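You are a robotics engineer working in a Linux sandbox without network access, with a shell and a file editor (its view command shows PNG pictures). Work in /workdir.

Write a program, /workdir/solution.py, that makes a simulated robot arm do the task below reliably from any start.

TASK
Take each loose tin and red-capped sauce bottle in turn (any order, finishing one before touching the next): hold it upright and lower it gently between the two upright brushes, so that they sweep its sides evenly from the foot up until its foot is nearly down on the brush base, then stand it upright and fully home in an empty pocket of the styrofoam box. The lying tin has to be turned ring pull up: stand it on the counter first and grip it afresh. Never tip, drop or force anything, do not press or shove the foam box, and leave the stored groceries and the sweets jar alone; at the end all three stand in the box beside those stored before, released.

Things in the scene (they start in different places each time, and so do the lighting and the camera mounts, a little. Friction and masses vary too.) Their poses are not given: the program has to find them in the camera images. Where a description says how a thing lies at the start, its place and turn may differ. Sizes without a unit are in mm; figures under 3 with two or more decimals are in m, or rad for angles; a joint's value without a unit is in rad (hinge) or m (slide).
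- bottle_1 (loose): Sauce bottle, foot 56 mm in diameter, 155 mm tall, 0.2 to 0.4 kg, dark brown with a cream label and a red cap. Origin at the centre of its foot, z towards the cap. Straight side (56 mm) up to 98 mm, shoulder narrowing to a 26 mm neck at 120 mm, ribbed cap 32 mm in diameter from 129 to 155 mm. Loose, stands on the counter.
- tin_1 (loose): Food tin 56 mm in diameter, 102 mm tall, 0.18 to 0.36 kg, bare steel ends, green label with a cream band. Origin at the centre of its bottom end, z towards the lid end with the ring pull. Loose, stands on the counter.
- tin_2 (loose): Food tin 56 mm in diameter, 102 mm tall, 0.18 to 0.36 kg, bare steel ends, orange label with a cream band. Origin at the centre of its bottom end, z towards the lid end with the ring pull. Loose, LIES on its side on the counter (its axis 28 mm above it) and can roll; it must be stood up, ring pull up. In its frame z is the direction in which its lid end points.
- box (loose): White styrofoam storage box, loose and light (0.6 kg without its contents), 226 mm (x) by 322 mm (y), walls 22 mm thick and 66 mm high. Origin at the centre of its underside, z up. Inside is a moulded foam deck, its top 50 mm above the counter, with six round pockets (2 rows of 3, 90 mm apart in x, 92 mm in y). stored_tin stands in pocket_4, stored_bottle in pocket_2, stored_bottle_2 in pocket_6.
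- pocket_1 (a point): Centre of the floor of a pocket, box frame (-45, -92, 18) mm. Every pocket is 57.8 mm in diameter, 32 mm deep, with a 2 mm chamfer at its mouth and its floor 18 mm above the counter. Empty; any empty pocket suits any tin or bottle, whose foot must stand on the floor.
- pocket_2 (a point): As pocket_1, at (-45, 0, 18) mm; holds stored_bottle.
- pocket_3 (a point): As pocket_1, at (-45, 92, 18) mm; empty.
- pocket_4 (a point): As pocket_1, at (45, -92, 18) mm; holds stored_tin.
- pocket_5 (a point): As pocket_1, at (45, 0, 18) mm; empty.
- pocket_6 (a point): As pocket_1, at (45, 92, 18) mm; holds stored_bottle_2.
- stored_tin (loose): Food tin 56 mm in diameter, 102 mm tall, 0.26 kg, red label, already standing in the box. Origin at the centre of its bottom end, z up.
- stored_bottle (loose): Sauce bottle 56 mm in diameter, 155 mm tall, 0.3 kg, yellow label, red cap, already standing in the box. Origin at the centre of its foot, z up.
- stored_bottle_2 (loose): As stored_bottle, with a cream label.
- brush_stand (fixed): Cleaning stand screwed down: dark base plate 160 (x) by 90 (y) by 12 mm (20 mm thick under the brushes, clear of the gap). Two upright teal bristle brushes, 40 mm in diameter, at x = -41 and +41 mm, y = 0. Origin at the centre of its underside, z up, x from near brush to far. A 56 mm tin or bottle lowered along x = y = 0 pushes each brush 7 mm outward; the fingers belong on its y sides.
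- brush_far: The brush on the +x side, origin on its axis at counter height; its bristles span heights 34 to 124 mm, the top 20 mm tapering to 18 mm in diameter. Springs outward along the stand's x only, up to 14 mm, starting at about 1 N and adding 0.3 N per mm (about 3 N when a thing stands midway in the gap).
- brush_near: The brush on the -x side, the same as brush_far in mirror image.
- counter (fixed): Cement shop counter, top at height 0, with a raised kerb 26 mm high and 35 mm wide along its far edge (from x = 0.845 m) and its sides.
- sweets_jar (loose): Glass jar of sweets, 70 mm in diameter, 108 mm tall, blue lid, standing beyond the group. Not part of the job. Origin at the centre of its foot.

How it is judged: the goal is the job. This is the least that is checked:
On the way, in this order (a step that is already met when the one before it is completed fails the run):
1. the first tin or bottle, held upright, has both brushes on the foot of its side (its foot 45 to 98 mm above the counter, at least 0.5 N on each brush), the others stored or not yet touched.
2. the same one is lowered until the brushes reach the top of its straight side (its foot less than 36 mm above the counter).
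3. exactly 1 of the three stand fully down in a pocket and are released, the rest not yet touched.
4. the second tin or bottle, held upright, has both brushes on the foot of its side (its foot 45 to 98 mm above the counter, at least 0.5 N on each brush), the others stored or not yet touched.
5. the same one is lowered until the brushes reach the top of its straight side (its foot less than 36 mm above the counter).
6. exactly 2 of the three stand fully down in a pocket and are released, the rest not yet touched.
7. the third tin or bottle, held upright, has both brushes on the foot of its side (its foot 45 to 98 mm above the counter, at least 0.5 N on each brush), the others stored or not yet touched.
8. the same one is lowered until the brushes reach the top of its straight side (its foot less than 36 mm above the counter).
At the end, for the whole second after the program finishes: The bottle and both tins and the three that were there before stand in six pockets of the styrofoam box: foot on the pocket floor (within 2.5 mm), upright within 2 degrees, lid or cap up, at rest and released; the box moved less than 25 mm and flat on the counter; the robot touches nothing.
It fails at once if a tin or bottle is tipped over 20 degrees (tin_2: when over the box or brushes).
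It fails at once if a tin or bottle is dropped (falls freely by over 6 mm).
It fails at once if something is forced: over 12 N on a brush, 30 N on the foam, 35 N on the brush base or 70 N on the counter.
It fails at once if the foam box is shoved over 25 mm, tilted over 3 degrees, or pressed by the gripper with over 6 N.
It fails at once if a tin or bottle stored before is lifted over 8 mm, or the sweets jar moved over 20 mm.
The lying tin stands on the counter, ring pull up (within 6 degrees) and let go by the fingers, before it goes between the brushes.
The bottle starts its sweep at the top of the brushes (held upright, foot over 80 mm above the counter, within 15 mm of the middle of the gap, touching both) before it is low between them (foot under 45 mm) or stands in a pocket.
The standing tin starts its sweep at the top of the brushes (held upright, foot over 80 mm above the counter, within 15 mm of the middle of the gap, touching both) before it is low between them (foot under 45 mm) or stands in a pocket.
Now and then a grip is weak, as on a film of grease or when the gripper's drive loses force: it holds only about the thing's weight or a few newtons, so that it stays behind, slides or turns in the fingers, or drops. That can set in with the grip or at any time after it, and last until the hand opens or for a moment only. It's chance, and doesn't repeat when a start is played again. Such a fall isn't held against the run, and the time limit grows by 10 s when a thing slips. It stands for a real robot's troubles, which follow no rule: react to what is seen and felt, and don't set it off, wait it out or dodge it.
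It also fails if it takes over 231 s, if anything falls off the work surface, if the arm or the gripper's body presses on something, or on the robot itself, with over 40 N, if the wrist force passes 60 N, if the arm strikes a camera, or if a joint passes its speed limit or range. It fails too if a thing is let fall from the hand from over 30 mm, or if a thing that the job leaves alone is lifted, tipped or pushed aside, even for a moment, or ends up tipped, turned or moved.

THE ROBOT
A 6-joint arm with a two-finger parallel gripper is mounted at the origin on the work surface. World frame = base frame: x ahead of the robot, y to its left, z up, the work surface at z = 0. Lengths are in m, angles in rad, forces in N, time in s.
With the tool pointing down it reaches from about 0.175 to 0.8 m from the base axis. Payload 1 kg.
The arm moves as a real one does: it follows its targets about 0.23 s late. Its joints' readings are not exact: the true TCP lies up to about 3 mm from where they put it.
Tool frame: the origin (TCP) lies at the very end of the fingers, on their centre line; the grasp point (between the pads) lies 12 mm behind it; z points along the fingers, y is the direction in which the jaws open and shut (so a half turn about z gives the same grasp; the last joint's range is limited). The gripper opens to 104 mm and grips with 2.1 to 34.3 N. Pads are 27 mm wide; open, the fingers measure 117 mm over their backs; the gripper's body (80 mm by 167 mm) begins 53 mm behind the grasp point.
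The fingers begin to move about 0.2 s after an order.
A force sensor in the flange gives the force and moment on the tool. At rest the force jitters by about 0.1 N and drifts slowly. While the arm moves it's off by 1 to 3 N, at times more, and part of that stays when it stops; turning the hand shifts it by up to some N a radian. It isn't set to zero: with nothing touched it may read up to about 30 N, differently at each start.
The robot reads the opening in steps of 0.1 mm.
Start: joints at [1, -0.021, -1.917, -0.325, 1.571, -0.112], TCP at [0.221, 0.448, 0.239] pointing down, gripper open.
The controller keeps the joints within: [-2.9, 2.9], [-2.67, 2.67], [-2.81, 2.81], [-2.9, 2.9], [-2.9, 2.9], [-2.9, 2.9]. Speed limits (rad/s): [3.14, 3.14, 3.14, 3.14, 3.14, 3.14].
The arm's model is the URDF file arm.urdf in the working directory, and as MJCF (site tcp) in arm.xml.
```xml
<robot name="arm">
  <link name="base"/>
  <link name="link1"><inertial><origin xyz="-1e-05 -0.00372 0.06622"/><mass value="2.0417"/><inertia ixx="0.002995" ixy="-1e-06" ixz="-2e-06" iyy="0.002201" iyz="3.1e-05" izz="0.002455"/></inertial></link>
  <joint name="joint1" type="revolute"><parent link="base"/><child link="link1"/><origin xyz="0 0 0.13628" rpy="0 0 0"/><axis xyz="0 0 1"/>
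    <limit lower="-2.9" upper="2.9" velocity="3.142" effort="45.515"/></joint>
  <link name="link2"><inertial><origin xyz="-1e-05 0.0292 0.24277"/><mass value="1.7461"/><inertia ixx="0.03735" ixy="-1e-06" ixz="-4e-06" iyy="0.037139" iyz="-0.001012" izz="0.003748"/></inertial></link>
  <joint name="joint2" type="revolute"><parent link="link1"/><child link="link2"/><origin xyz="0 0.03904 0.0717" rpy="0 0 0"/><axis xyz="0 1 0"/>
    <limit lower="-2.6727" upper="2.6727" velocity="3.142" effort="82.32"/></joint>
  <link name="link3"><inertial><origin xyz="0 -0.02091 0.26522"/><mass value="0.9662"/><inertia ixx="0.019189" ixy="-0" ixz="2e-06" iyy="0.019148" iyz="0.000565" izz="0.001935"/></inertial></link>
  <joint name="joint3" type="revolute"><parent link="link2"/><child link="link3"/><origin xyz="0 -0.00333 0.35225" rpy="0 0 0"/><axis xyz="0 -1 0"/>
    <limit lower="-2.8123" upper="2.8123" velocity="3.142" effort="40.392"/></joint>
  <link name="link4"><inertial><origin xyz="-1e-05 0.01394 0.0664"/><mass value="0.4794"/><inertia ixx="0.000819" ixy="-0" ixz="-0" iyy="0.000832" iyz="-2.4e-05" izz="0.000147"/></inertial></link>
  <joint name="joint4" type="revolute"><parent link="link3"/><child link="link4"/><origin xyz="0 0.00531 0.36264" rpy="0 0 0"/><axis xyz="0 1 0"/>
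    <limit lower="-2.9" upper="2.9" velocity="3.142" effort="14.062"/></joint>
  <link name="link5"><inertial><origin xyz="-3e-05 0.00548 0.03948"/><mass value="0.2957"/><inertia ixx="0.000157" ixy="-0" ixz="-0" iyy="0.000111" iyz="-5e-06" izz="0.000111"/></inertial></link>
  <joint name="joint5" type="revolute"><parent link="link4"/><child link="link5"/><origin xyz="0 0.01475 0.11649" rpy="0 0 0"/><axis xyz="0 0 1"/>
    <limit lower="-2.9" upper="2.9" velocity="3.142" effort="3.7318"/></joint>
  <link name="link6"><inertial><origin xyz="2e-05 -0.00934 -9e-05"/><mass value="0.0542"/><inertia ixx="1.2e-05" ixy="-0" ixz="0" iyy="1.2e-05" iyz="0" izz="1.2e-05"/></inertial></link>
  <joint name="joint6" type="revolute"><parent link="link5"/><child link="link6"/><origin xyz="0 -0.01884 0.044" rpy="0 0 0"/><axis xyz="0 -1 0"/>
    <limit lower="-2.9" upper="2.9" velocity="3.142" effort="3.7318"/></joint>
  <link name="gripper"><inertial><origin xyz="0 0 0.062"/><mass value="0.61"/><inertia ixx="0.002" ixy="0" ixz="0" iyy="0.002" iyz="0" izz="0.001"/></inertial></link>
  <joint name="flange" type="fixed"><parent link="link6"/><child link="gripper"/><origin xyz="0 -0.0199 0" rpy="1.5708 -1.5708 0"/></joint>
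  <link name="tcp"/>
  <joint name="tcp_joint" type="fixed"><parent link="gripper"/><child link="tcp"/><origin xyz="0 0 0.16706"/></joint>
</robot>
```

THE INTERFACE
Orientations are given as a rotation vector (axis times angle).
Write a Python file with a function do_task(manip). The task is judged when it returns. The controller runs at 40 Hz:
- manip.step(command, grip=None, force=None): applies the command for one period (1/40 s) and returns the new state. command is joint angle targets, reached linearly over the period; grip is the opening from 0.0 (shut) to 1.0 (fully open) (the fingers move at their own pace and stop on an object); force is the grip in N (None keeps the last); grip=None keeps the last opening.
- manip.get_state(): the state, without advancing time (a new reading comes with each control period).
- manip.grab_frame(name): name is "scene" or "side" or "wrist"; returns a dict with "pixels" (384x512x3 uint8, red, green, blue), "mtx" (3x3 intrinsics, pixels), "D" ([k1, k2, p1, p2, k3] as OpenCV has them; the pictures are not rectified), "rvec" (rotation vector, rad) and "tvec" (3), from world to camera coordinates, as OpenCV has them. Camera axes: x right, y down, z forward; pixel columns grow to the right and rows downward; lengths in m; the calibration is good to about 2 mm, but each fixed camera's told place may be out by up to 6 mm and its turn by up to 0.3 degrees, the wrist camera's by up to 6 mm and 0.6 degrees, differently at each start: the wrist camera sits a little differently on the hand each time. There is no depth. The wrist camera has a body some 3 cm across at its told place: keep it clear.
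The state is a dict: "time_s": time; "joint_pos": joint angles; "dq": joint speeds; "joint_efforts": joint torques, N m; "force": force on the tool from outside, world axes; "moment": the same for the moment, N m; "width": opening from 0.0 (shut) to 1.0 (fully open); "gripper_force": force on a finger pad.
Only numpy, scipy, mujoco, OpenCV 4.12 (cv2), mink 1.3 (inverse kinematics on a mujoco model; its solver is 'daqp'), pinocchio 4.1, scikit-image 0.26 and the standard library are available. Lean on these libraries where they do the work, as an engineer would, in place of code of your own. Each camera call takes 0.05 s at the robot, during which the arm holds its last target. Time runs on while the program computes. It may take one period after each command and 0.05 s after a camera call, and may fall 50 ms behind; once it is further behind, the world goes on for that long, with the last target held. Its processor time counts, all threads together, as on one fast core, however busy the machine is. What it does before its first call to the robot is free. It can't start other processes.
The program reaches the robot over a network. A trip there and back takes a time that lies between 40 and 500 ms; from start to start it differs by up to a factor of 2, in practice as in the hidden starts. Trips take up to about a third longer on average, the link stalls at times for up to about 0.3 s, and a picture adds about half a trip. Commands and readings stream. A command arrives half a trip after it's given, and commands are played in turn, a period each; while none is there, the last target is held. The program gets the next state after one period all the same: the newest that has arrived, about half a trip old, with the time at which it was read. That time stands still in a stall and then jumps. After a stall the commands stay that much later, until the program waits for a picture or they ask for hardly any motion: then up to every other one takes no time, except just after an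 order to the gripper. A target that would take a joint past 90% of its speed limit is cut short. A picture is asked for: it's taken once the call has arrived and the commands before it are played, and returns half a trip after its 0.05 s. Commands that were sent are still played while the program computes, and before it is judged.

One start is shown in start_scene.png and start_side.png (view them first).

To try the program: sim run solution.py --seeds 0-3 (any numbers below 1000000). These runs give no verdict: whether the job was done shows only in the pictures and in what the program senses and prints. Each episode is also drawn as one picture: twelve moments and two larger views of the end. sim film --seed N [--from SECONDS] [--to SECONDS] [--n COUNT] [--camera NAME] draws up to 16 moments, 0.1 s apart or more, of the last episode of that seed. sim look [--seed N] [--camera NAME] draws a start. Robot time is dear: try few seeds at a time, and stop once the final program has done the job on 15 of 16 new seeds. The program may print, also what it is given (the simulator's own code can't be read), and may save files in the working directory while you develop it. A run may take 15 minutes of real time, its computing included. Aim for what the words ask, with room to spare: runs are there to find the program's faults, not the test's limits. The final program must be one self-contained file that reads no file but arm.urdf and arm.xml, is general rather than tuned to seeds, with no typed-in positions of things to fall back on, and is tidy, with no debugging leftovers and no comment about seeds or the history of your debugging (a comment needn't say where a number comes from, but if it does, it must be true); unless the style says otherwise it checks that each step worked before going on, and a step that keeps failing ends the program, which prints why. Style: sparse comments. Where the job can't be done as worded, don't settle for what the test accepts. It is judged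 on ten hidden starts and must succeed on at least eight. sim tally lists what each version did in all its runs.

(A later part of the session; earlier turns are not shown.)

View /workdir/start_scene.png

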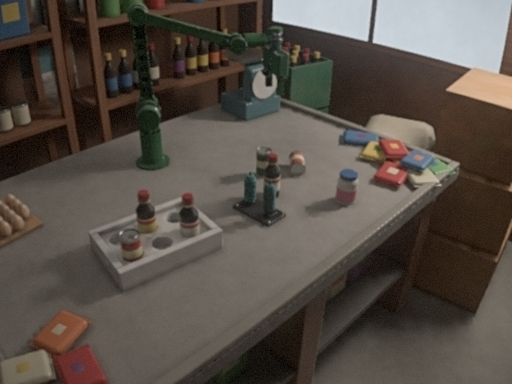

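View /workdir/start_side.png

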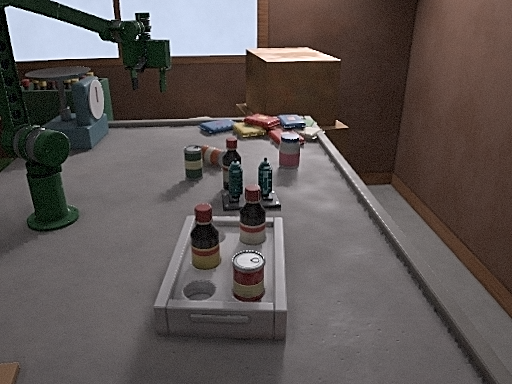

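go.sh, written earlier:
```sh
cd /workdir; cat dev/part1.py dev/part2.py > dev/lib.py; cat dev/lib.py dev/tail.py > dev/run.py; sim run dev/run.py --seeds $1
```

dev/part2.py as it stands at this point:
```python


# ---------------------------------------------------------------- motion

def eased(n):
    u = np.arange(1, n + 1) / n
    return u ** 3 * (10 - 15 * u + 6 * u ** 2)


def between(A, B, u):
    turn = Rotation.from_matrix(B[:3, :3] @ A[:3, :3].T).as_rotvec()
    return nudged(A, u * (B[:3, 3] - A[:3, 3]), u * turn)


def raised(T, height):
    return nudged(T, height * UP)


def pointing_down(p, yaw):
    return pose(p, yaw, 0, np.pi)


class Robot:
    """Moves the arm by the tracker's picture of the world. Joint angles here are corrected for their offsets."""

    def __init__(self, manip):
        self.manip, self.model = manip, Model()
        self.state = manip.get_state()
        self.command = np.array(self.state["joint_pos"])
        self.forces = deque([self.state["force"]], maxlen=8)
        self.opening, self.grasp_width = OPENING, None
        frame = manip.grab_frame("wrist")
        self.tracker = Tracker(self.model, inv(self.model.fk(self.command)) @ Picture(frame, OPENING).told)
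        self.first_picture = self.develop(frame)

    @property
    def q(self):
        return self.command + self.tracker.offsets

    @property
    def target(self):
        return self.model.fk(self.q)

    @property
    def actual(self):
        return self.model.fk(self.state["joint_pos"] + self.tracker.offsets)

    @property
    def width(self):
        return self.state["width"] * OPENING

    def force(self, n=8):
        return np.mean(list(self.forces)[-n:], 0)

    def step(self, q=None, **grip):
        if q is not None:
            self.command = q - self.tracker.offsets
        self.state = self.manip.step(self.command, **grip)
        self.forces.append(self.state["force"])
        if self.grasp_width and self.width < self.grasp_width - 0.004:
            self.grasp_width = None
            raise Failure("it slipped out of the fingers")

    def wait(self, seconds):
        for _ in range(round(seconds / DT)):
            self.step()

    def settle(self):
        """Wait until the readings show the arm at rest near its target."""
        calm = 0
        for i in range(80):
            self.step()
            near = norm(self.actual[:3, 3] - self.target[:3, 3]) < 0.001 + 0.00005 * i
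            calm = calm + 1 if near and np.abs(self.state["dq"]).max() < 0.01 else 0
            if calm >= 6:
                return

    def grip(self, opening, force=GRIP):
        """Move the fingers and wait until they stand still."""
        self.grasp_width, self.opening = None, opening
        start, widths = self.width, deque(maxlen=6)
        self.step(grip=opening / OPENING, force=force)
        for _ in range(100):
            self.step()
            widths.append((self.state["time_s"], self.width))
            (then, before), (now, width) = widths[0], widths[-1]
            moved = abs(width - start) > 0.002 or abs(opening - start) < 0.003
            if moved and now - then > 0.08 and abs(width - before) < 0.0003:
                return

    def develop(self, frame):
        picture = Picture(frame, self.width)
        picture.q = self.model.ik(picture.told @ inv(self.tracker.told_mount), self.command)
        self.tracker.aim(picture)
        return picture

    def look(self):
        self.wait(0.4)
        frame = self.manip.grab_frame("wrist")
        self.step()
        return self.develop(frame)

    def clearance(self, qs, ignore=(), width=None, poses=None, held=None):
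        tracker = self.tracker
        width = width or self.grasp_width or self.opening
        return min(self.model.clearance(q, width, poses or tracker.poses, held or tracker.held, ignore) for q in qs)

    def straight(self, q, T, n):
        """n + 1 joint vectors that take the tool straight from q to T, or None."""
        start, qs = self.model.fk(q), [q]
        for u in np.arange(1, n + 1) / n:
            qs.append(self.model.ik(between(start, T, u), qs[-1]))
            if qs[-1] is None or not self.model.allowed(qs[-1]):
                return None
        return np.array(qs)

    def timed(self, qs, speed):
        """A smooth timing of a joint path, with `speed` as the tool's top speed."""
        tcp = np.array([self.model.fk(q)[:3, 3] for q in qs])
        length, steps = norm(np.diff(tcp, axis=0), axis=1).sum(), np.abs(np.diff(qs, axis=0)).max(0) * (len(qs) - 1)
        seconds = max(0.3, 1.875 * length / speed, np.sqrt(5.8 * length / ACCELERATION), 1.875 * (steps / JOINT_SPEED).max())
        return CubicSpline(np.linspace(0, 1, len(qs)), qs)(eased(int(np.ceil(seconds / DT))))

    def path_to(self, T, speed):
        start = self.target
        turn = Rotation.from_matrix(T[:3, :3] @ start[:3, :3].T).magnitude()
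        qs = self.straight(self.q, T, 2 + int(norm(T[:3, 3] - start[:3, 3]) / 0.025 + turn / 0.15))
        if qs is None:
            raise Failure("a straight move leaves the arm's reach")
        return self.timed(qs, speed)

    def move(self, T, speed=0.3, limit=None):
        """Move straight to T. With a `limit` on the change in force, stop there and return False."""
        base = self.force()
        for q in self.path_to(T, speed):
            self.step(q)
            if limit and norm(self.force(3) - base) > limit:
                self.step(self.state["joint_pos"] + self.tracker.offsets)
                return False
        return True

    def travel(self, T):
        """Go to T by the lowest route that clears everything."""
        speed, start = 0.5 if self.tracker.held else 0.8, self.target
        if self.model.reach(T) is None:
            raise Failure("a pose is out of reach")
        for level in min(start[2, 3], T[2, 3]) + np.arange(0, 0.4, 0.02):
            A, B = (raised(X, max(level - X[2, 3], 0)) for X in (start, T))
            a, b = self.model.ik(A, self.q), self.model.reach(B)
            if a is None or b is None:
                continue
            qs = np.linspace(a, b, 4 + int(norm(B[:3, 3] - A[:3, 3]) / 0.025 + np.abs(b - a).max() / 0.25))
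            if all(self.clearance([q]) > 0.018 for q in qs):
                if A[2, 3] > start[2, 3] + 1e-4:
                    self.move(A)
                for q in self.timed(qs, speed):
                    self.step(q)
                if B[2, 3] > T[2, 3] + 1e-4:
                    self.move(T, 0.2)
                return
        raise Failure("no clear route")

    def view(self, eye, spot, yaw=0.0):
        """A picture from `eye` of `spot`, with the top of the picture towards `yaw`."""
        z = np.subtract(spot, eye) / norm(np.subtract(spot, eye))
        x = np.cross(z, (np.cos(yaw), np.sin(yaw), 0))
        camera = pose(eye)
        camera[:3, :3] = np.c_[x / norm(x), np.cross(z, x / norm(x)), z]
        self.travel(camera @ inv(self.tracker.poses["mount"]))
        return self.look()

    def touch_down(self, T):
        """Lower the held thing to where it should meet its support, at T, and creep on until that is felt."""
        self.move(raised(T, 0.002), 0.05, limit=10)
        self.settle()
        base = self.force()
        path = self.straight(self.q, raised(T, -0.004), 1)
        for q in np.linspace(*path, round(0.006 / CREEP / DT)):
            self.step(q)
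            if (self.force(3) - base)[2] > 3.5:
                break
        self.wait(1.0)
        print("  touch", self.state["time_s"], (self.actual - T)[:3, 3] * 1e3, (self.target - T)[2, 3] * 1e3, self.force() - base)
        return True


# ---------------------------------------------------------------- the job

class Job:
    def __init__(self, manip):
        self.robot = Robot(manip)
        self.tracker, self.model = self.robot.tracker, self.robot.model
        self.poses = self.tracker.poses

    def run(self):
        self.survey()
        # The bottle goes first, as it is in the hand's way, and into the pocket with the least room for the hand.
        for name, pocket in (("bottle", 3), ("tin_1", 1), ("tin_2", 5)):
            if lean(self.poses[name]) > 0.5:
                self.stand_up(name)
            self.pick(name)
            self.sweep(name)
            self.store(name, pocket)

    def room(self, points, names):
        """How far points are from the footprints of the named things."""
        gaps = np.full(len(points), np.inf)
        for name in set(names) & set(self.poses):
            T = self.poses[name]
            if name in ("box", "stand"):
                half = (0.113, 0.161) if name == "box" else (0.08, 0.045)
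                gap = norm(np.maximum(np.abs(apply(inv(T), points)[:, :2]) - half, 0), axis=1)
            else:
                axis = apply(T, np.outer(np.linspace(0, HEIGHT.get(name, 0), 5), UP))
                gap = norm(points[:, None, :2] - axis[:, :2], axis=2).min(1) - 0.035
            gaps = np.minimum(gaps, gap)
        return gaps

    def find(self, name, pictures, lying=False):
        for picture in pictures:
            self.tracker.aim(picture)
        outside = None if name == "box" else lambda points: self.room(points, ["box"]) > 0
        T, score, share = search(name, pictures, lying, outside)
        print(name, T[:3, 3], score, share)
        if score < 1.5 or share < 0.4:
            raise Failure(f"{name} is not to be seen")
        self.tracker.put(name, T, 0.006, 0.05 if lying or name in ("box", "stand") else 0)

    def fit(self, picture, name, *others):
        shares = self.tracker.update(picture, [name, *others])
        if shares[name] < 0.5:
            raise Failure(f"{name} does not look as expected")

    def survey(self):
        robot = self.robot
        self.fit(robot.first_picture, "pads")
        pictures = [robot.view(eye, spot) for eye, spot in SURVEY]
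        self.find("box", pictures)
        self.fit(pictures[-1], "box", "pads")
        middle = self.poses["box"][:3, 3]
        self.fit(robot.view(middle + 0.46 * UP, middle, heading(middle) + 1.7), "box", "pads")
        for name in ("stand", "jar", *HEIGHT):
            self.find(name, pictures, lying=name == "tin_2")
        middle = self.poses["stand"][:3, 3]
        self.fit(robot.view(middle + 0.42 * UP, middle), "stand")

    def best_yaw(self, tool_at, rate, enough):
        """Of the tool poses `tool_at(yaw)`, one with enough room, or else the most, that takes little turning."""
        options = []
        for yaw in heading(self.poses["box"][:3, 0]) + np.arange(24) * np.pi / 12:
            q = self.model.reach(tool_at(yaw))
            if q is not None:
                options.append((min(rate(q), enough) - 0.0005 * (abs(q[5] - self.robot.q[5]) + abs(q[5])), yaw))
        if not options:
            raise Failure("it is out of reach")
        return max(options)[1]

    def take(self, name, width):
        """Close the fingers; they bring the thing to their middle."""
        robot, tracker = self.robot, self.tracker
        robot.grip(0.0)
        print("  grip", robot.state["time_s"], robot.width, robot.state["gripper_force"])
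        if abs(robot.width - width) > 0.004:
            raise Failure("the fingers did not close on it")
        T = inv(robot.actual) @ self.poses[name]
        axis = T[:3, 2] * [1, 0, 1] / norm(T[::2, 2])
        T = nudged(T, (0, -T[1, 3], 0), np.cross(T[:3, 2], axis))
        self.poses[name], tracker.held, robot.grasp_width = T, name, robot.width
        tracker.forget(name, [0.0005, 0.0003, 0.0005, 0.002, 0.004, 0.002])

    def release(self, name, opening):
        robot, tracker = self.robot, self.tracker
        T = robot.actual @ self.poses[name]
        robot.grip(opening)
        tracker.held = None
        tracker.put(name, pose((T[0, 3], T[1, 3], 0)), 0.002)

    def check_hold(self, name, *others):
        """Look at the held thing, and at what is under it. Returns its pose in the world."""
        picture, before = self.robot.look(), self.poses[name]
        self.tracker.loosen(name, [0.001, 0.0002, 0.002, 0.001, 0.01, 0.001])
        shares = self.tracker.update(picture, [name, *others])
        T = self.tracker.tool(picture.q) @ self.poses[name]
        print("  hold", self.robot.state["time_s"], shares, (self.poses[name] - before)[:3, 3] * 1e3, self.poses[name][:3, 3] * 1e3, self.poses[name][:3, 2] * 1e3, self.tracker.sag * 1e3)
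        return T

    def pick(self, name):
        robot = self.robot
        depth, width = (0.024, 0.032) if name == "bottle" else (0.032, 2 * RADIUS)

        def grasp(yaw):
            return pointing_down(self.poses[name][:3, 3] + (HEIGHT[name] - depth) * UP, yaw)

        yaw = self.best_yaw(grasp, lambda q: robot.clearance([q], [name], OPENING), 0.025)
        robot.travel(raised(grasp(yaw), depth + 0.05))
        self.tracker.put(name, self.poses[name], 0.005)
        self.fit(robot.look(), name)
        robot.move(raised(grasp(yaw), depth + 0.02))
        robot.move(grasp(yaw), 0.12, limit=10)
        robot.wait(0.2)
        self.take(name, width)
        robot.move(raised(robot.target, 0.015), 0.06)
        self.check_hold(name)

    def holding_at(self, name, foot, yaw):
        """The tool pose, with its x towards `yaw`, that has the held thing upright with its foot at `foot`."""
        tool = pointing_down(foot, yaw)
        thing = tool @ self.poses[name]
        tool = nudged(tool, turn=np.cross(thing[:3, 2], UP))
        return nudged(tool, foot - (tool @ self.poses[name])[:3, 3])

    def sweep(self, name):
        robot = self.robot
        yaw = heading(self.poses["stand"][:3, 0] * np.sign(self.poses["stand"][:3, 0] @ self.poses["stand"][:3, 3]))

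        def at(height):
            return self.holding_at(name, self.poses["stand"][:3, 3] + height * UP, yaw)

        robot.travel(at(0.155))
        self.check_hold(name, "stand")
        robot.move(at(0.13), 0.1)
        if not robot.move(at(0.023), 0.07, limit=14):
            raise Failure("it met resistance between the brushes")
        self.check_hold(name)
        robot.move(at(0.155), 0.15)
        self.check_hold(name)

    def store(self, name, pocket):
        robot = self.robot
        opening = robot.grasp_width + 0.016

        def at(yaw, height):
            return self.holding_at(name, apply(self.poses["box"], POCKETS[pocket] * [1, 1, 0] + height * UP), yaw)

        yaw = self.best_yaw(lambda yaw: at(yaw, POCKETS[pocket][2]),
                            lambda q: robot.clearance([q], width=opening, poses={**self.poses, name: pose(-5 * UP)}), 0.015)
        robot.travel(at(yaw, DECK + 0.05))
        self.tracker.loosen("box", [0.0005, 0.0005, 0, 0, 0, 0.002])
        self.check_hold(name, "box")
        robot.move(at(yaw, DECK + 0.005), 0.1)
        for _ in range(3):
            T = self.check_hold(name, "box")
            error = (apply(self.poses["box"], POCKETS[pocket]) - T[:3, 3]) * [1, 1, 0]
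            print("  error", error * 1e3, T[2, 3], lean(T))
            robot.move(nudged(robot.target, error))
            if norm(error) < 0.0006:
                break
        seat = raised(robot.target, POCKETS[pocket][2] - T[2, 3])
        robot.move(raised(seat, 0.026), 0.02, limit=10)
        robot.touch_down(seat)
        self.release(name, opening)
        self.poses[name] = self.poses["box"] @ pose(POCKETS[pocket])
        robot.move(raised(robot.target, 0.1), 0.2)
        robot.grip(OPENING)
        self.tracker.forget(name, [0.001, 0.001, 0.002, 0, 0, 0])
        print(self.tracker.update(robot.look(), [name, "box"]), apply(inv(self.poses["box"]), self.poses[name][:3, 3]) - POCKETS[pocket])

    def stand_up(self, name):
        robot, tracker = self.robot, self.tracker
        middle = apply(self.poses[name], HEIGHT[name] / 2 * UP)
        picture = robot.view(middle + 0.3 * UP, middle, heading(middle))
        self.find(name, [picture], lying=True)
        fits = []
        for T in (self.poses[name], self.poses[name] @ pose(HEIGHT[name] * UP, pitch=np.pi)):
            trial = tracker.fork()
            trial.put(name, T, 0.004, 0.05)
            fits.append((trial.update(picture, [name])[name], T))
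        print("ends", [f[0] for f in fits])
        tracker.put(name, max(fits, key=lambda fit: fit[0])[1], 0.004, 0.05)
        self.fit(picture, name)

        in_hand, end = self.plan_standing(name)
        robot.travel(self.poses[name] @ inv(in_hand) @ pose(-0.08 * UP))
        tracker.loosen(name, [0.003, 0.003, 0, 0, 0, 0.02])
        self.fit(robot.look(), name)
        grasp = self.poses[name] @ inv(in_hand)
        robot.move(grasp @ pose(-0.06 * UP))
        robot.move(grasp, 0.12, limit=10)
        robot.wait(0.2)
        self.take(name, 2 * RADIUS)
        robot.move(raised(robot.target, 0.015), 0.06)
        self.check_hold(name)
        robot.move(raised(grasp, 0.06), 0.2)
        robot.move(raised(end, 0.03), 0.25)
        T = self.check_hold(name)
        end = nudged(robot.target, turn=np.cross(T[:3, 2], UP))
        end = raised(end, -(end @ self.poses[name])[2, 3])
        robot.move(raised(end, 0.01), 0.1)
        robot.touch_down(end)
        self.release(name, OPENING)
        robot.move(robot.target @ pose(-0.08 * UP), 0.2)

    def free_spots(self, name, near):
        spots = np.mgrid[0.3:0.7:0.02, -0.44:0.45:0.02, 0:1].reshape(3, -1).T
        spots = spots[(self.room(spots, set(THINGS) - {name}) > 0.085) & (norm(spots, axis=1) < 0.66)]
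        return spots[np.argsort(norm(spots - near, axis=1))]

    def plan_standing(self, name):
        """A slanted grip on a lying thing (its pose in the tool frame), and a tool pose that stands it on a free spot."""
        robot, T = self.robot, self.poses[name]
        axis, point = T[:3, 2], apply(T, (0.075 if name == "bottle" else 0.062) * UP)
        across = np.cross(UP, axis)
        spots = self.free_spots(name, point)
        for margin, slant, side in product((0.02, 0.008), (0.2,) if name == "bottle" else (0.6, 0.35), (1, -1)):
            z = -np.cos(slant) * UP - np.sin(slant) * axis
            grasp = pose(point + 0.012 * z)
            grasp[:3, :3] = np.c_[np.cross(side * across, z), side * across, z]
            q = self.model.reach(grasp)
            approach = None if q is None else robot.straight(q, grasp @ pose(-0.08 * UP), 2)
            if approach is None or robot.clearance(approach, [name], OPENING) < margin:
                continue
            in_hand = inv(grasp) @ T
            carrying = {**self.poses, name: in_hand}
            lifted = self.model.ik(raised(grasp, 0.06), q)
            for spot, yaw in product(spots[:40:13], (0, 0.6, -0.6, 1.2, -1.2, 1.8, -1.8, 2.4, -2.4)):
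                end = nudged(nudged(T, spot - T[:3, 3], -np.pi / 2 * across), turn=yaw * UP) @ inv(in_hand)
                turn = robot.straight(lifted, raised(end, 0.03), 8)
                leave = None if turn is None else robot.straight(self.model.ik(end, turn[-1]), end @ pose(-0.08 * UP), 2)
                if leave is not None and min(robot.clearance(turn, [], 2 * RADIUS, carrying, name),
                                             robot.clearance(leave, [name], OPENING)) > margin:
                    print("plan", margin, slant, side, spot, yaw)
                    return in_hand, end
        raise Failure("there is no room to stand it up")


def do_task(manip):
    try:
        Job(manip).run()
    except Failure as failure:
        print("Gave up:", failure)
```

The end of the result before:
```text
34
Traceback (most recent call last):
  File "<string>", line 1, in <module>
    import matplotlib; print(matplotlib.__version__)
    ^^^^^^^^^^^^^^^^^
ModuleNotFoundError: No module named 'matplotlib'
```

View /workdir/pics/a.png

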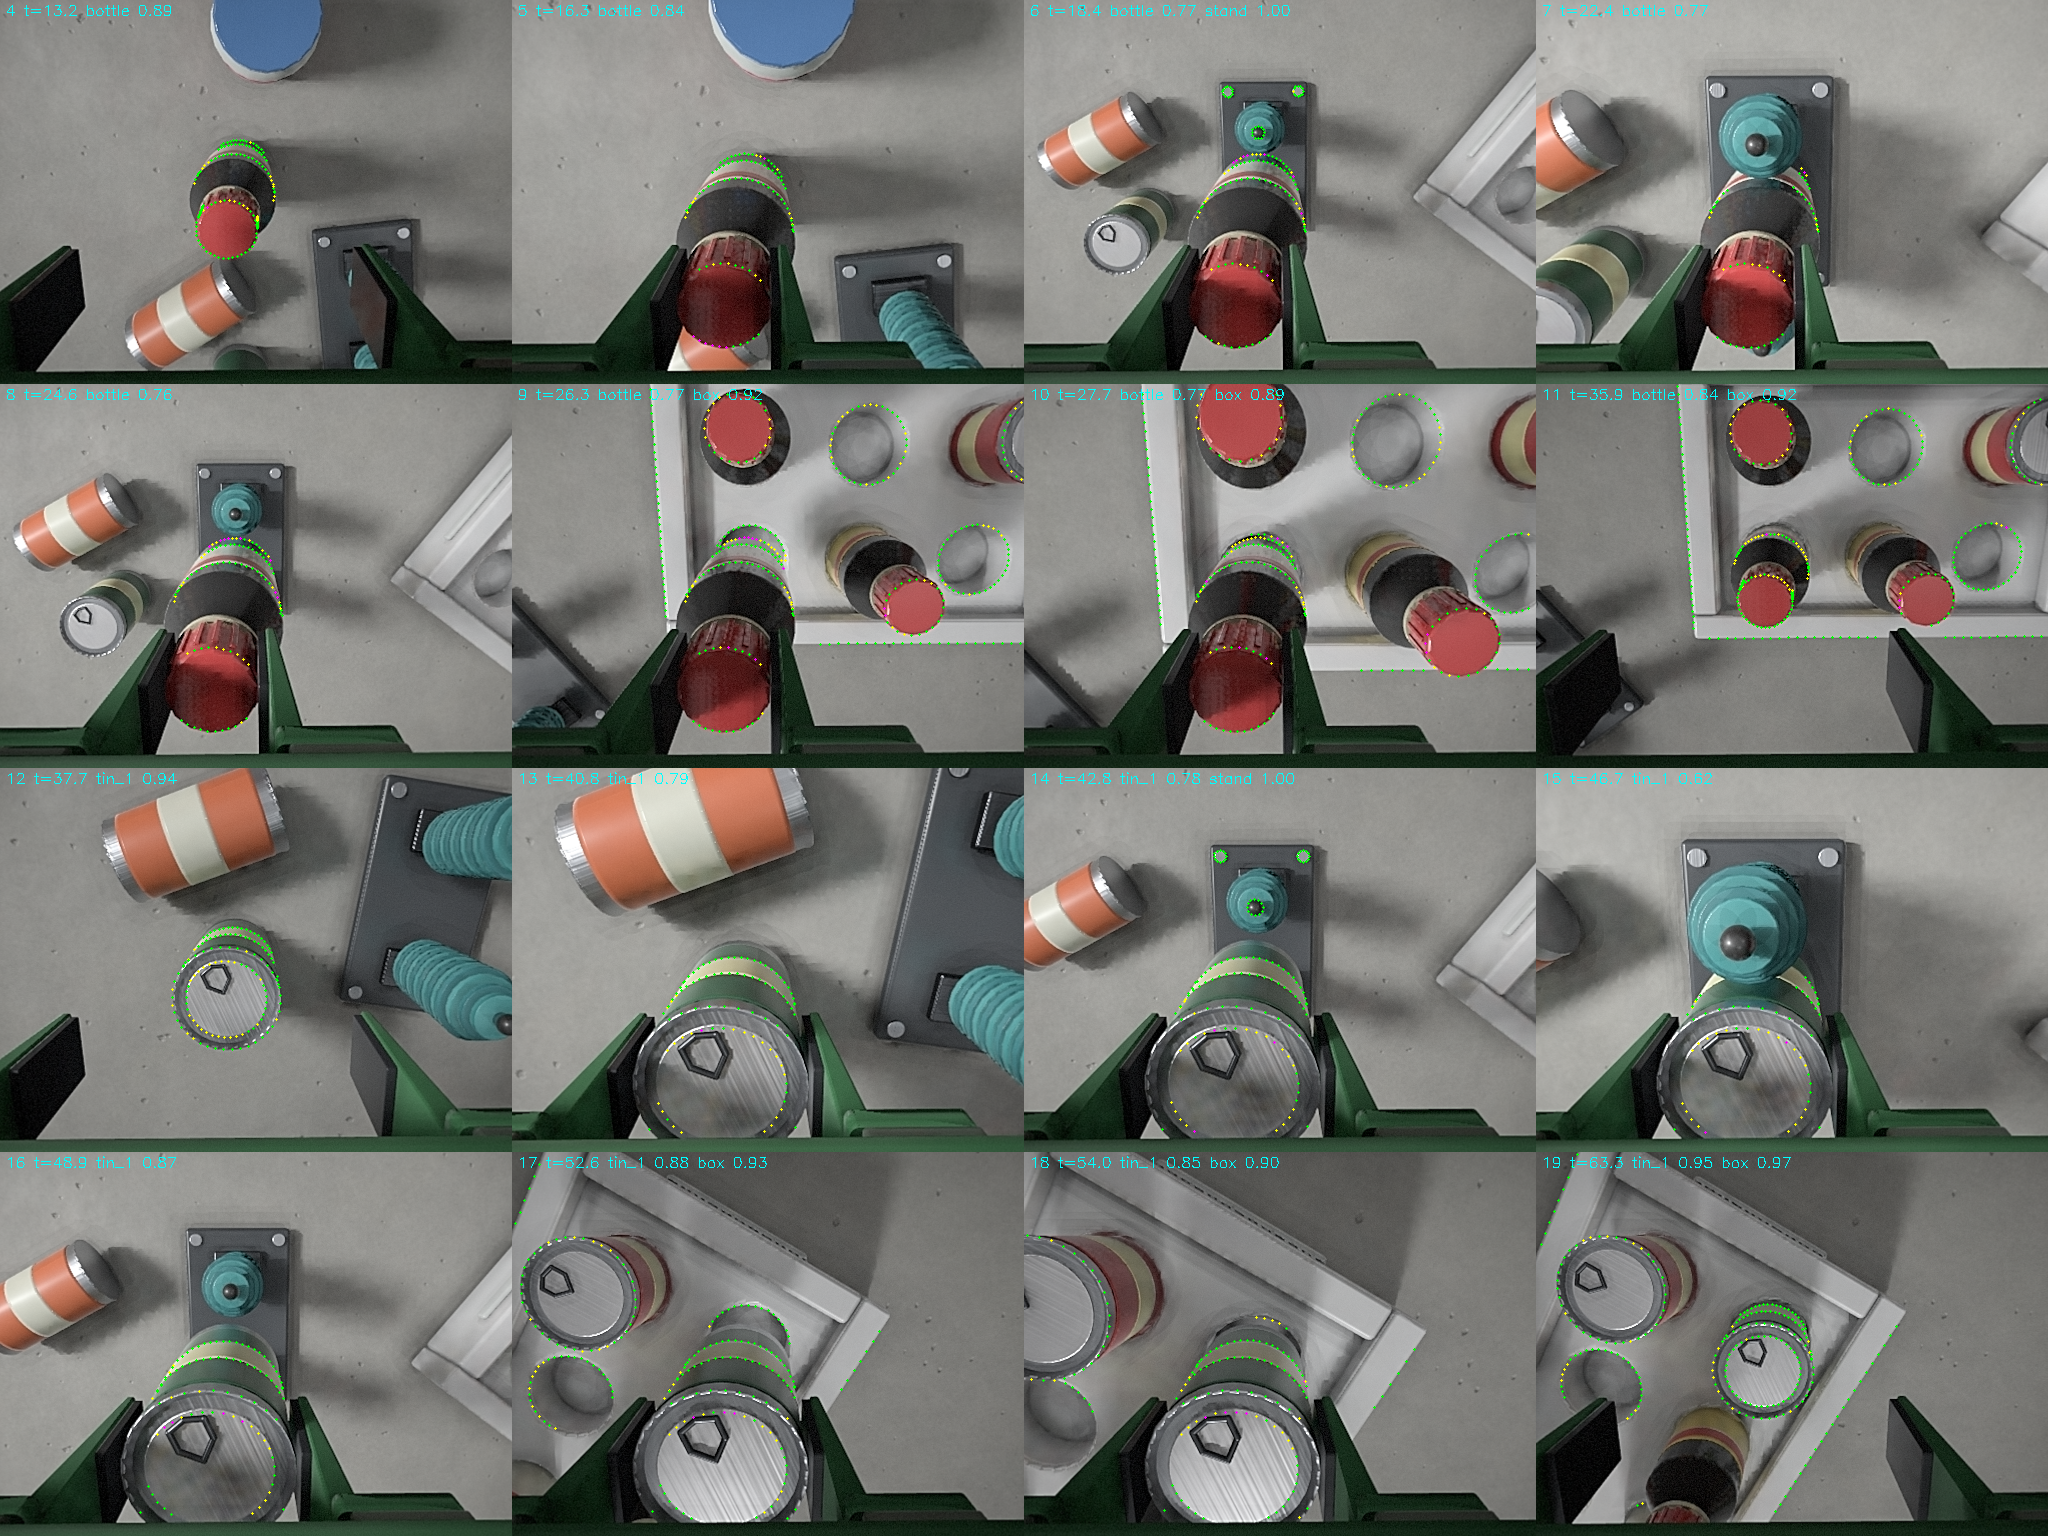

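```bash
cd /workdir; python - <<'E'
s=open('dev/part2.py').read()
a=s.index("        self.tracker.loosen(name, [0.001, 0.0002"); b=s.index("    def pick(")
s=s[:a]+'''        trial = self.tracker.fork()
        trial.forget(name, [0.003, 0.0002, 0.004, 0.002, 0.03, 0.002])
        share = trial.update(picture, [name])[name]
        shares = self.tracker.update(picture, list(others)) if others else {}
        T = self.tracker.tool(picture.q) @ self.poses[name]
        print("  hold %.1f %.2f" % (self.robot.state["time_s"], share), shares, (trial.poses[name] - before)[:3, 3] * 1e3, (trial.poses[name] - before)[:3, 2] * 1e3, self.tracker.sag * 1e3)
        return T

'''+s[b:]
s=s.replace("        print(name, T[:3, 3], score, share)\n","        print(name, T[:3, 3], '%.1f %.2f' % (score, share))\n")
open('dev/part2.py','w').write(s)
E
bash dev/go.sh 1-4
```

```text
seed 1: ran (110.09 s, 0.57 s of it while the program computed)
  peaks (forces smoothed over 0.04 s; joint_speed as a share of its limit): {'wrist_N': 6.76, 'joint_speed': 0.67}
  printed:
    box [ 0.59 -0.13  0.  ] 88.8 0.93
    stand [0.6  0.14 0.  ] 12.1 0.40
    jar [0.7  0.63 0.  ] 6.7 0.89
    bottle [0.64 0.3  0.  ] 45.8 0.89
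    tin_1 [0.4  0.29 0.  ] 8.7 0.68
    tin_2 [0.53 0.37 0.03] 43.5 0.82
      grip 15.2333 0.031631077694235586 25.002660155296326
      hold 16.3 0.77 {} [-0.14  0.04  1.71] [-5.86  0.41  0.02] [-0.01  0.    0.    0.17  0.08 -0.  ]
      hold 18.4 0.69 {'stand': 1.0} [-0.06  0.14  0.67] [-3.31  1.14  0.01] [-0.09 -0.11  0.02 -0.25  0.3   0.08]
      hold 22.3 0.69 {} [0.34 0.04 1.66] [-12.04  -0.09   0.07] [-0.09 -0.11  0.02 -0.25  0.3   0.08]
      hold 24.6 0.66 {} [-0.05  0.13  0.79] [-4.03  1.03  0.01] [-0.09 -0.11  0.02 -0.25  0.3   0.08]
      hold 26.1 0.75 {'box': 0.9310344827586207} [-0.13  0.06  0.64] [-2.84  0.27  0.  ] [-0.02  0.02  0.1  -0.22 -0.07 -0.08]
      hold 27.6 0.74 {'box': 0.9236111111111112} [0.09 0.04 0.9 ] [-6.04  0.32  0.02] [ 0.01  0.07  0.14 -0.11 -0.11  0.01]
      error [-0.18 -0.13 -0.  ] 0.055757062218567494 0.0007252392643737184
      touch 32.9 [ 1.06 -0.13  0.75] -0.9275009437859361 [-2.21  0.1   8.96]
    {'bottle': 0.83, 'box': 0.9339622641509434} [ 0.  0. -0.]
      grip 39.85 0.05576340852130326 24.999042749404907
      hold 41.0 0.88 {} [-0.05  0.    2.26] [-10.11   0.13   0.05] [-0.01  0.01  0.05  0.04  0.06 -0.  ]
      hold 43.2 0.84 {'stand': 1.0} [ 0.1  -0.05  1.3 ] [-7.36 -0.41  0.03] [-0.04  0.02 -0.01 -0.05  0.19  0.01]
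      hold 47.1 0.89 {} [-0.04 -0.06  2.39] [-9.2  -0.91  0.04] [-0.04  0.02 -0.01 -0.05  0.19  0.01]
      hold 49.4 0.84 {} [ 0.05 -0.06  1.51] [-7.22 -0.5   0.03] [-0.04  0.02 -0.01 -0.05  0.19  0.01]
      hold 53.0 0.86 {'box': 0.9069767441860465} [0.41 0.1  2.01] [-17.87   0.76   0.16] [ 0.19  0.09 -0.43  0.13 -0.    0.24]
      hold 54.5 0.87 {'box': 0.9117647058823529} [0.58 0.09 2.14] [-22.18   0.81   0.24] [ 0.2   0.    0.11  0.19 -0.23  0.14]
      error [-0.54  0.07 -0.  ] 0.055632661967928654 0.0006508678217224279
      touch 59.9167 [ 0.96 -0.56  0.48] -1.1782322824041431 [-1.32  0.5   8.32]
    {'tin_1': 0.9758064516129032, 'box': 0.92} [ 0.  0. -0.]
    tin_2 [0.53 0.37 0.03] 15.3 0.84
    ends [0.5789473684210527, 0.8486842105263158]
    plan 0.02 0.6 1 [0.54 0.32 0.  ] 1.2
      grip 70.5917 0.05576340852130326 25.00016301870346
      hold 71.7 0.79 {} [-1.29 -0.21  1.25] [ 17.59   0.07 -24.88] [ 0.01 -0.01 -0.21  0.02 -0.    0.01]
      hold 75.4 0.65 {} [-1.57  0.01  1.88] [ 19.73   0.28 -27.79] [ 0.01 -0.01 -0.21  0.02 -0.    0.01]
      touch 79.6083 [ 0.5   0.49 -0.38] -1.8327050081948375 [-2.13 -0.98  8.75]
      grip 85.95 0.05576340852130326 25.000289976596832
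      hold 87.0 0.90 {} [-0.06 -0.08  2.32] [-4.56 -0.09  0.01] [ 0.   -0.    0.11 -0.02  0.06 -0.  ]
      hold 88.9 0.87 {'stand': 1.0} [ 0.13 -0.12  1.89] [-4.   -0.4   0.01] [-0.03  0.01 -0.01  0.    0.16  0.01]
      hold 92.9 0.84 {} [ 0.1  -0.13  2.17] [-5.12 -1.03  0.01] [-0.03  0.01 -0.01  0.    0.16  0.01]
      hold 95.1 0.89 {} [ 0.12 -0.13  1.92] [-4.11 -0.37  0.01] [-0.03  0.01 -0.01  0.    0.16  0.01]
      hold 98.8 0.65 {'box': 0.9473684210526315} [ 0.75 -0.11  2.35] [-16.71  -0.73   0.13] [ 0.06 -0.09  0.21 -0.29 -0.04 -0.16]
      hold 100.2 0.69 {'box': 0.7272727272727273} [ 0.56 -0.05  3.07] [-17.27  -0.52   0.14] [ 0.08  0.08 -0.04 -0.09 -0.04  0.17]
      error [-0.25  0.01 -0.  ] 0.055450733169556274 0.0004835944406838407
      touch 105.7 [ 0.9  -0.08  0.53] -1.278746258322222 [-3.47  0.17  8.87]
    {'tin_2': 0.8145161290322581, 'box': 0.9154929577464789} [ 0. -0. -0.]
    LOG 2
seed 2: ran (109.62 s, 0.57 s of it while the program computed)
  peaks (forces smoothed over 0.04 s; joint_speed as a share of its limit): {'wrist_N': 7.82, 'joint_speed': 0.69}
  printed:
    box [ 0.54 -0.19  0.  ] 78.0 0.95
    stand [0.6  0.14 0.  ] 58.1 0.79
    jar [0.61 0.35 0.  ] 26.1 0.83
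    bottle [0.5  0.23 0.  ] 47.7 0.91
    tin_1 [0.43 0.13 0.  ] 11.8 0.70
    tin_2 [0.34 0.48 0.03] 21.3 0.81
      grip 15.25 0.031631077694235586 25.002939105033875
      hold 16.3 0.87 {} [0.29 0.13 0.95] [-5.31  0.58  0.01] [0.   0.   0.12 0.16 0.29 0.  ]
      hold 18.3 0.73 {'stand': 1.0} [0.31 0.18 0.36] [-3.19  1.28  0.01] [-0.05 -0.07 -0.   -0.2   0.15 -0.02]
      hold 22.3 0.81 {} [0.61 0.27 0.61] [-7.12  1.5   0.03] [-0.05 -0.07 -0.   -0.2   0.15 -0.02]
      hold 24.6 0.80 {} [0.33 0.13 0.78] [-5.16  0.61  0.01] [-0.05 -0.07 -0.   -0.2   0.15 -0.02]
      hold 26.2 0.76 {'box': 0.9433962264150944} [ 0.31  0.02 -0.19] [-0.78 -0.01  0.  ] [-0.07 -0.02 -0.08 -0.11  0.14 -0.09]
      hold 27.6 0.78 {'box': 0.9294871794871795} [ 0.66 -0.07 -0.67] [-1.27 -0.49  0.  ] [-0.02  0.08 -0.04 -0.1   0.06  0.1 ]
      error [-0.02 -0.08 -0.  ] 0.05602911933287347 0.00033845438480630745
      touch 33.1667 [ 1.45 -0.26  1.03] -1.2303969644018586 [-2.72  0.45  9.85]
    {'bottle': 0.8118811881188119, 'box': 0.944954128440367} [-0. -0. -0.]
      grip 40.05 0.05576340852130326 24.999261796474457
      hold 41.1 0.89 {} [0.36 0.02 2.76] [-20.29   0.84   0.2 ] [-0.   -0.01  0.06 -0.02  0.08  0.  ]
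      hold 43.3 0.84 {'stand': 1.0} [0.34 0.02 2.12] [-16.04   0.93   0.12] [-0.05  0.01 -0.01 -0.15  0.14 -0.03]
      hold 47.3 0.76 {} [-0.28  0.01  0.49] [ 5.62 -0.23  0.02] [-0.05  0.01 -0.01 -0.15  0.14 -0.03]
      hold 49.6 0.86 {} [0.37 0.04 2.28] [-17.63   1.16   0.15] [-0.05  0.01 -0.01 -0.15  0.14 -0.03]
      hold 53.2 0.77 {'box': 0.9342105263157895} [ 0.47 -0.03  2.05] [-15.17  -0.5    0.11] [ 0.2   0.09 -0.15  0.08 -0.13  0.25]
      hold 54.7 0.89 {'box': 0.975609756097561} [-0.3   0.    1.32] [3.17 0.15 0.01] [ 0.13  0.1  -0.12 -0.01 -0.01  0.29]
      error [-0.39 -0.09 -0.  ] 0.055288918538809975 0.00022778115131926035
      touch 60.275 [ 0.86 -0.77  0.3 ] -1.3299221666286942 [-1.54  1.01  8.58]
    {'tin_1': 0.968, 'box': 0.978021978021978} [ 0. -0. -0.]
    tin_2 [0.39 0.39 0.03] 16.8 0.89
    ends [0.8223684210526315, 0.5657894736842105]
    plan 0.02 0.6 1 [0.36 0.44 0.  ] 0
      grip 71.1833 0.05576340852130326 24.999676644802094
      hold 72.3 0.82 {} [-1.84  0.08  0.27] [ 33.68   0.94 -46.33] [ 0.01 -0.   -0.21  0.03  0.02  0.01]
      hold 75.2 0.65 {} [-1.37 -0.05  1.72] [ 17.47   0.5  -24.73] [ 0.01 -0.   -0.21  0.03  0.02  0.01]
      touch 79.2167 [0.51 0.91 0.37] -1.4784358616866804 [-1.04 -1.82  7.33]
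      grip 84.9083 0.05576340852130326 24.99982237815857
      hold 86.0 0.83 {} [-0.34 -0.02  0.99] [11.55  0.43  0.07] [ 0.    0.    0.11 -0.01 -0.08 -0.  ]
      hold 88.5 0.83 {'stand': 1.0} [-0.06  0.02  0.91] [6.53 0.92 0.02] [-0.02 -0.03 -0.02 -0.1   0.13 -0.01]
      hold 92.5 0.77 {} [-1.52  0.03 -0.  ] [25.84  0.37  0.34] [-0.02 -0.03 -0.02 -0.1   0.13 -0.01]
      hold 94.9 0.77 {} [ 0.44 -0.04  0.75] [-3.24 -0.17  0.  ] [-0.02 -0.03 -0.02 -0.1   0.13 -0.01]
      hold 98.2 0.73 {'box': 0.9572649572649573} [ 0.45 -0.01  1.67] [-7.92 -0.18  0.03] [-0.12  0.02 -0.2   0.08 -0.09 -0.42]
      hold 99.7 0.78 {'box': 0.9397590361445783} [ 0.49 -0.01  1.77] [-9.2  -0.21  0.04] [-0.03  0.09 -0.23  0.11 -0.14 -0.2 ]
      error [-0.03  0.01 -0.  ] 0.05517938047645138 0.0004992559245463305
      touch 105.2417 [ 0.71 -0.34  0.1 ] -1.5814594573044376 [-4.24  1.84  8.56]
    {'tin_2': 0.896, 'box': 0.9464285714285714} [-0. -0. -0.]
    LOG 3
seed 3: ran (109.88 s, 0.57 s of it while the program computed)
  peaks (forces smoothed over 0.04 s; joint_speed as a share of its limit): {'wrist_N': 11.06, 'joint_speed': 0.69}
  printed:
    box [ 0.5  -0.24  0.  ] 59.8 0.95
    stand [ 0.53 -0.    0.  ] 50.4 0.74
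    jar [0.7 0.3 0. ] 24.5 0.81
    bottle [0.37 0.23 0.  ] 19.7 0.91
    tin_1 [0.65 0.13 0.  ] 24.8 0.83
    tin_2 [0.54 0.41 0.03] 31.3 0.87
      grip 15.325 0.031631077694235586 25.002683401107788
      hold 16.4 0.88 {} [-0.09  0.05  1.11] [-4.24  0.03  0.01] [ 0.   -0.    0.05  0.15  0.11 -0.  ]
      hold 18.7 0.82 {'stand': 1.0} [-0.15  0.19 -0.22] [0.62 1.58 0.  ] [-0.05 -0.05  0.   -0.2   0.11 -0.06]
      hold 22.6 0.86 {} [-0.34  0.28 -0.62] [2.8  1.79 0.01] [-0.05 -0.05  0.   -0.2   0.11 -0.06]
      hold 24.9 0.81 {} [-0.07  0.02  0.61] [-2.82 -0.03  0.  ] [-0.05 -0.05  0.   -0.2   0.11 -0.06]
      hold 26.3 0.60 {'box': 0.9183673469387755} [ 7.16  0.17 -1.13] [-43.04   1.58   0.92] [-0.02  0.04  0.07 -0.14  0.13 -0.04]
      hold 27.8 0.71 {'box': 0.9104477611940298} [-0.02  0.03  1.77] [-6.11  0.58  0.02] [ 0.03  0.1  -0.01 -0.12  0.07  0.05]
      error [-0.22 -0.22 -0.  ] 0.055448597369552266 0.0004051659170077387
      touch 33.225 [ 1.11 -0.45  0.56] -1.2306005166763667 [-2.11  0.86  9.39]
    {'bottle': 0.82, 'box': 0.9660194174757282} [-0. -0. -0.]
      grip 40.0667 0.05576340852130326 24.998538494110107
      hold 41.1 0.83 {} [-0.01  0.04  4.15] [-16.76   0.42   0.14] [ 0.01  0.01  0.04 -0.    0.03 -0.  ]
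      hold 43.2 0.81 {'stand': 1.0} [0.43 0.03 1.08] [-10.39   0.6    0.05] [ 0.04  0.   -0.01 -0.02  0.04 -0.  ]
      hold 47.2 0.81 {} [ 0.52 -0.09  1.38] [-10.63  -0.68   0.05] [ 0.04  0.   -0.01 -0.02  0.04 -0.  ]
      hold 49.5 0.80 {} [-0.31  0.09  3.59] [-9.89  0.34  0.05] [ 0.04  0.   -0.01 -0.02  0.04 -0.  ]
      hold 52.8 0.91 {'box': 0.864} [-0.38  0.04  1.8 ] [1.41 0.08 0.  ] [ 0.1  -0.32  0.52 -0.3  -0.36  0.19]
      hold 54.2 0.92 {'box': 0.9016393442622951} [-0.51 -0.01  2.13] [2.11 0.17 0.  ] [-0.05 -0.15  0.11 -0.06 -0.02  0.3 ]
      error [ 0.03  0.45 -0.  ] 0.05559017381359051 0.0004417977237520747
      touch 60.8333 [ 0.45 -0.55 -2.28] -3.5468612518570195 [-5.34  2.83  7.48]
    {'tin_1': 0.9508196721311475, 'box': 0.937984496124031} [ 0. -0. -0.]
    tin_2 [0.5  0.5  0.03] 17.4 0.92
    ends [0.5592105263157895, 0.7763157894736842]
    plan 0.02 0.6 1 [0.48 0.44 0.  ] 0
      grip 71.7917 0.05576340852130326 24.996013641357422
      hold 72.9 0.76 {} [-1.76  0.05 -0.12] [ 34.88   0.25 -47.87] [ 0.01 -0.    0.31 -0.19 -0.08  0.02]
      hold 75.8 0.64 {} [-1.15 -0.15  0.59] [ 22.73   0.31 -31.87] [ 0.01 -0.    0.31 -0.19 -0.08  0.02]
      touch 79.6 [0.54 0.74 0.96] -1.0243980012392546 [-2.1  -1.45  8.11]
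      grip 85.2833 0.05576340852130326 24.999825954437256
      hold 86.4 0.83 {} [ 0.23 -0.09  1.87] [-6.51 -0.63  0.02] [-0.    0.01  0.09 -0.02 -0.06  0.  ]
      hold 89.1 0.77 {'stand': 1.0} [ 0.6  -0.08  1.02] [-7.74 -0.18  0.03] [-0.02  0.01 -0.02 -0.03  0.1  -0.02]
      hold 93.2 0.71 {} [ 0.38 -0.1   1.1 ] [-6.15 -0.52  0.02] [-0.02  0.01 -0.02 -0.03  0.1  -0.02]
      hold 95.5 0.81 {} [ 0.55 -0.08  1.08] [-6.98 -0.24  0.02] [-0.02  0.01 -0.02 -0.03  0.1  -0.02]
      hold 98.5 0.77 {'box': 0.8306451612903226} [ 0.73 -0.1   1.57] [-12.61  -0.79   0.08] [-0.09  0.23 -0.38  0.3  -0.12 -0.12]
      hold 99.9 0.78 {'box': 0.8555555555555555} [ 0.75 -0.12  1.46] [-12.4   -0.8    0.07] [-0.03  0.13 -0.34  0.09 -0.32 -0.24]
      error [-0.08 -0.19 -0.  ] 0.055066596169998816 0.0007484671449014893
      touch 105.525 [ 0.45 -0.75 -0.08] -1.631945496293599 [-4.73  1.61  8.79]
    {'tin_2': 0.9262295081967213, 'box': 0.9375} [-0. -0. -0.]
    LOG 4
seed 4: ran (65.78 s, 0.56 s of it while the program computed)
  peaks (forces smoothed over 0.04 s; joint_speed as a share of its limit): {'wrist_N': 30.35, 'joint_speed': 0.66}
  printed:
    box [ 0.48 -0.15  0.  ] 65.7 0.95
    stand [0.61 0.09 0.  ] 59.4 0.78
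    jar [0.64 0.34 0.  ] 25.1 0.82
    bottle [0.56 0.2  0.  ] 48.2 0.93
    tin_1 [0.44 0.26 0.  ] 7.5 0.59
    tin_2 [0.53 0.38 0.03] 48.6 0.87
      grip 15.0 0.031631077694235586 25.001201033592224
      hold 16.1 0.89 {} [ 0.41 -0.   -1.33] [ 1.14 -0.45  0.  ] [-0.01 -0.    0.07  0.32  0.24  0.  ]
      hold 18.1 0.81 {'stand': 1.0} [0.18 0.07 1.57] [-5.53  0.06  0.01] [-0.05 -0.06 -0.   -0.21  0.1  -0.05]
      hold 22.0 0.85 {} [0.75 0.15 1.7 ] [-11.92   0.35   0.07] [-0.05 -0.06 -0.   -0.21  0.1  -0.05]
      hold 24.3 0.82 {} [0.15 0.05 1.62] [-5.37 -0.06  0.01] [-0.05 -0.06 -0.   -0.21  0.1  -0.05]
      hold 26.3 0.62 {'box': 0.933649289099526} [6.32 0.24 0.74] [-41.02   1.75   0.84] [-0.05 -0.11 -0.08 -0.24  0.14 -0.16]
      hold 27.7 0.84 {'box': 0.9391891891891891} [  3.31  -0.01 -10.29] [-54.72  -1.02   1.49] [ 0.    0.05 -0.01 -0.03  0.04  0.03]
      error [-0.11  0.01 -0.  ] 0.05538318324682176 0.0002895297838792096
      touch 33.2167 [ 1.13 -0.17  0.22] -1.3824804950929859 [-2.55 -0.07  8.52]
    {'bottle': 0.8, 'box': 0.9223300970873787} [-0. -0. -0.]
      grip 40.1167 0.05576340852130326 24.99974101781845
      hold 41.2 0.88 {} [-0.1   0.08  5.15] [-19.78   0.96   0.19] [ 0.    0.    0.13  0.03 -0.02 -0.  ]
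      hold 43.2 0.89 {'stand': 1.0} [-0.27  0.07  5.6 ] [-18.65   0.91   0.17] [-0.05 -0.01  0.   -0.14  0.09 -0.  ]
      hold 47.2 0.83 {} [-0.51  0.1   5.05] [-15.06   0.75   0.11] [-0.05 -0.01  0.   -0.14  0.09 -0.  ]
      hold 49.4 0.89 {} [-0.17  0.08  5.25] [-18.89   0.8    0.17] [-0.05 -0.01  0.   -0.14  0.09 -0.  ]
      hold 52.9 0.88 {'box': 0.8809523809523809} [-0.28  0.05  1.33] [5.74 0.38 0.02] [ 0.08 -0.31  0.47 -0.25 -0.33  0.2 ]
      hold 54.3 0.87 {'box': 0.9076923076923077} [-0.19  0.08 -0.76] [9.98 0.87 0.05] [-0.03 -0.13  0.13 -0.07 -0.    0.35]
      error [ 0.05  0.54 -0.  ] 0.055606074245903706 0.0004035897305814416
      touch 59.175 [11.07 -5.66 32.23] 26.010812976456606 [-4.38  3.02 13.07]
    {'tin_1': 0.36666666666666664, 'box': 0.8066666666666666} [-0. -0. -0.]
    tin_2 [0.56 0.28 0.03] 17.4 0.92
    ends [0.756578947368421, 0.5592105263157895]
    Gave up: there is no room to stand it up
    LOG 1
seed 1 drawn, picture: /workdir/pics/film_21_1.png
seed 2 drawn, picture: /workdir/pics/film_21_2.png
seed 3 drawn, picture: /workdir/pics/film_21_3.png
seed 4 drawn, picture: /workdir/pics/film_21_4.png
4 run
```

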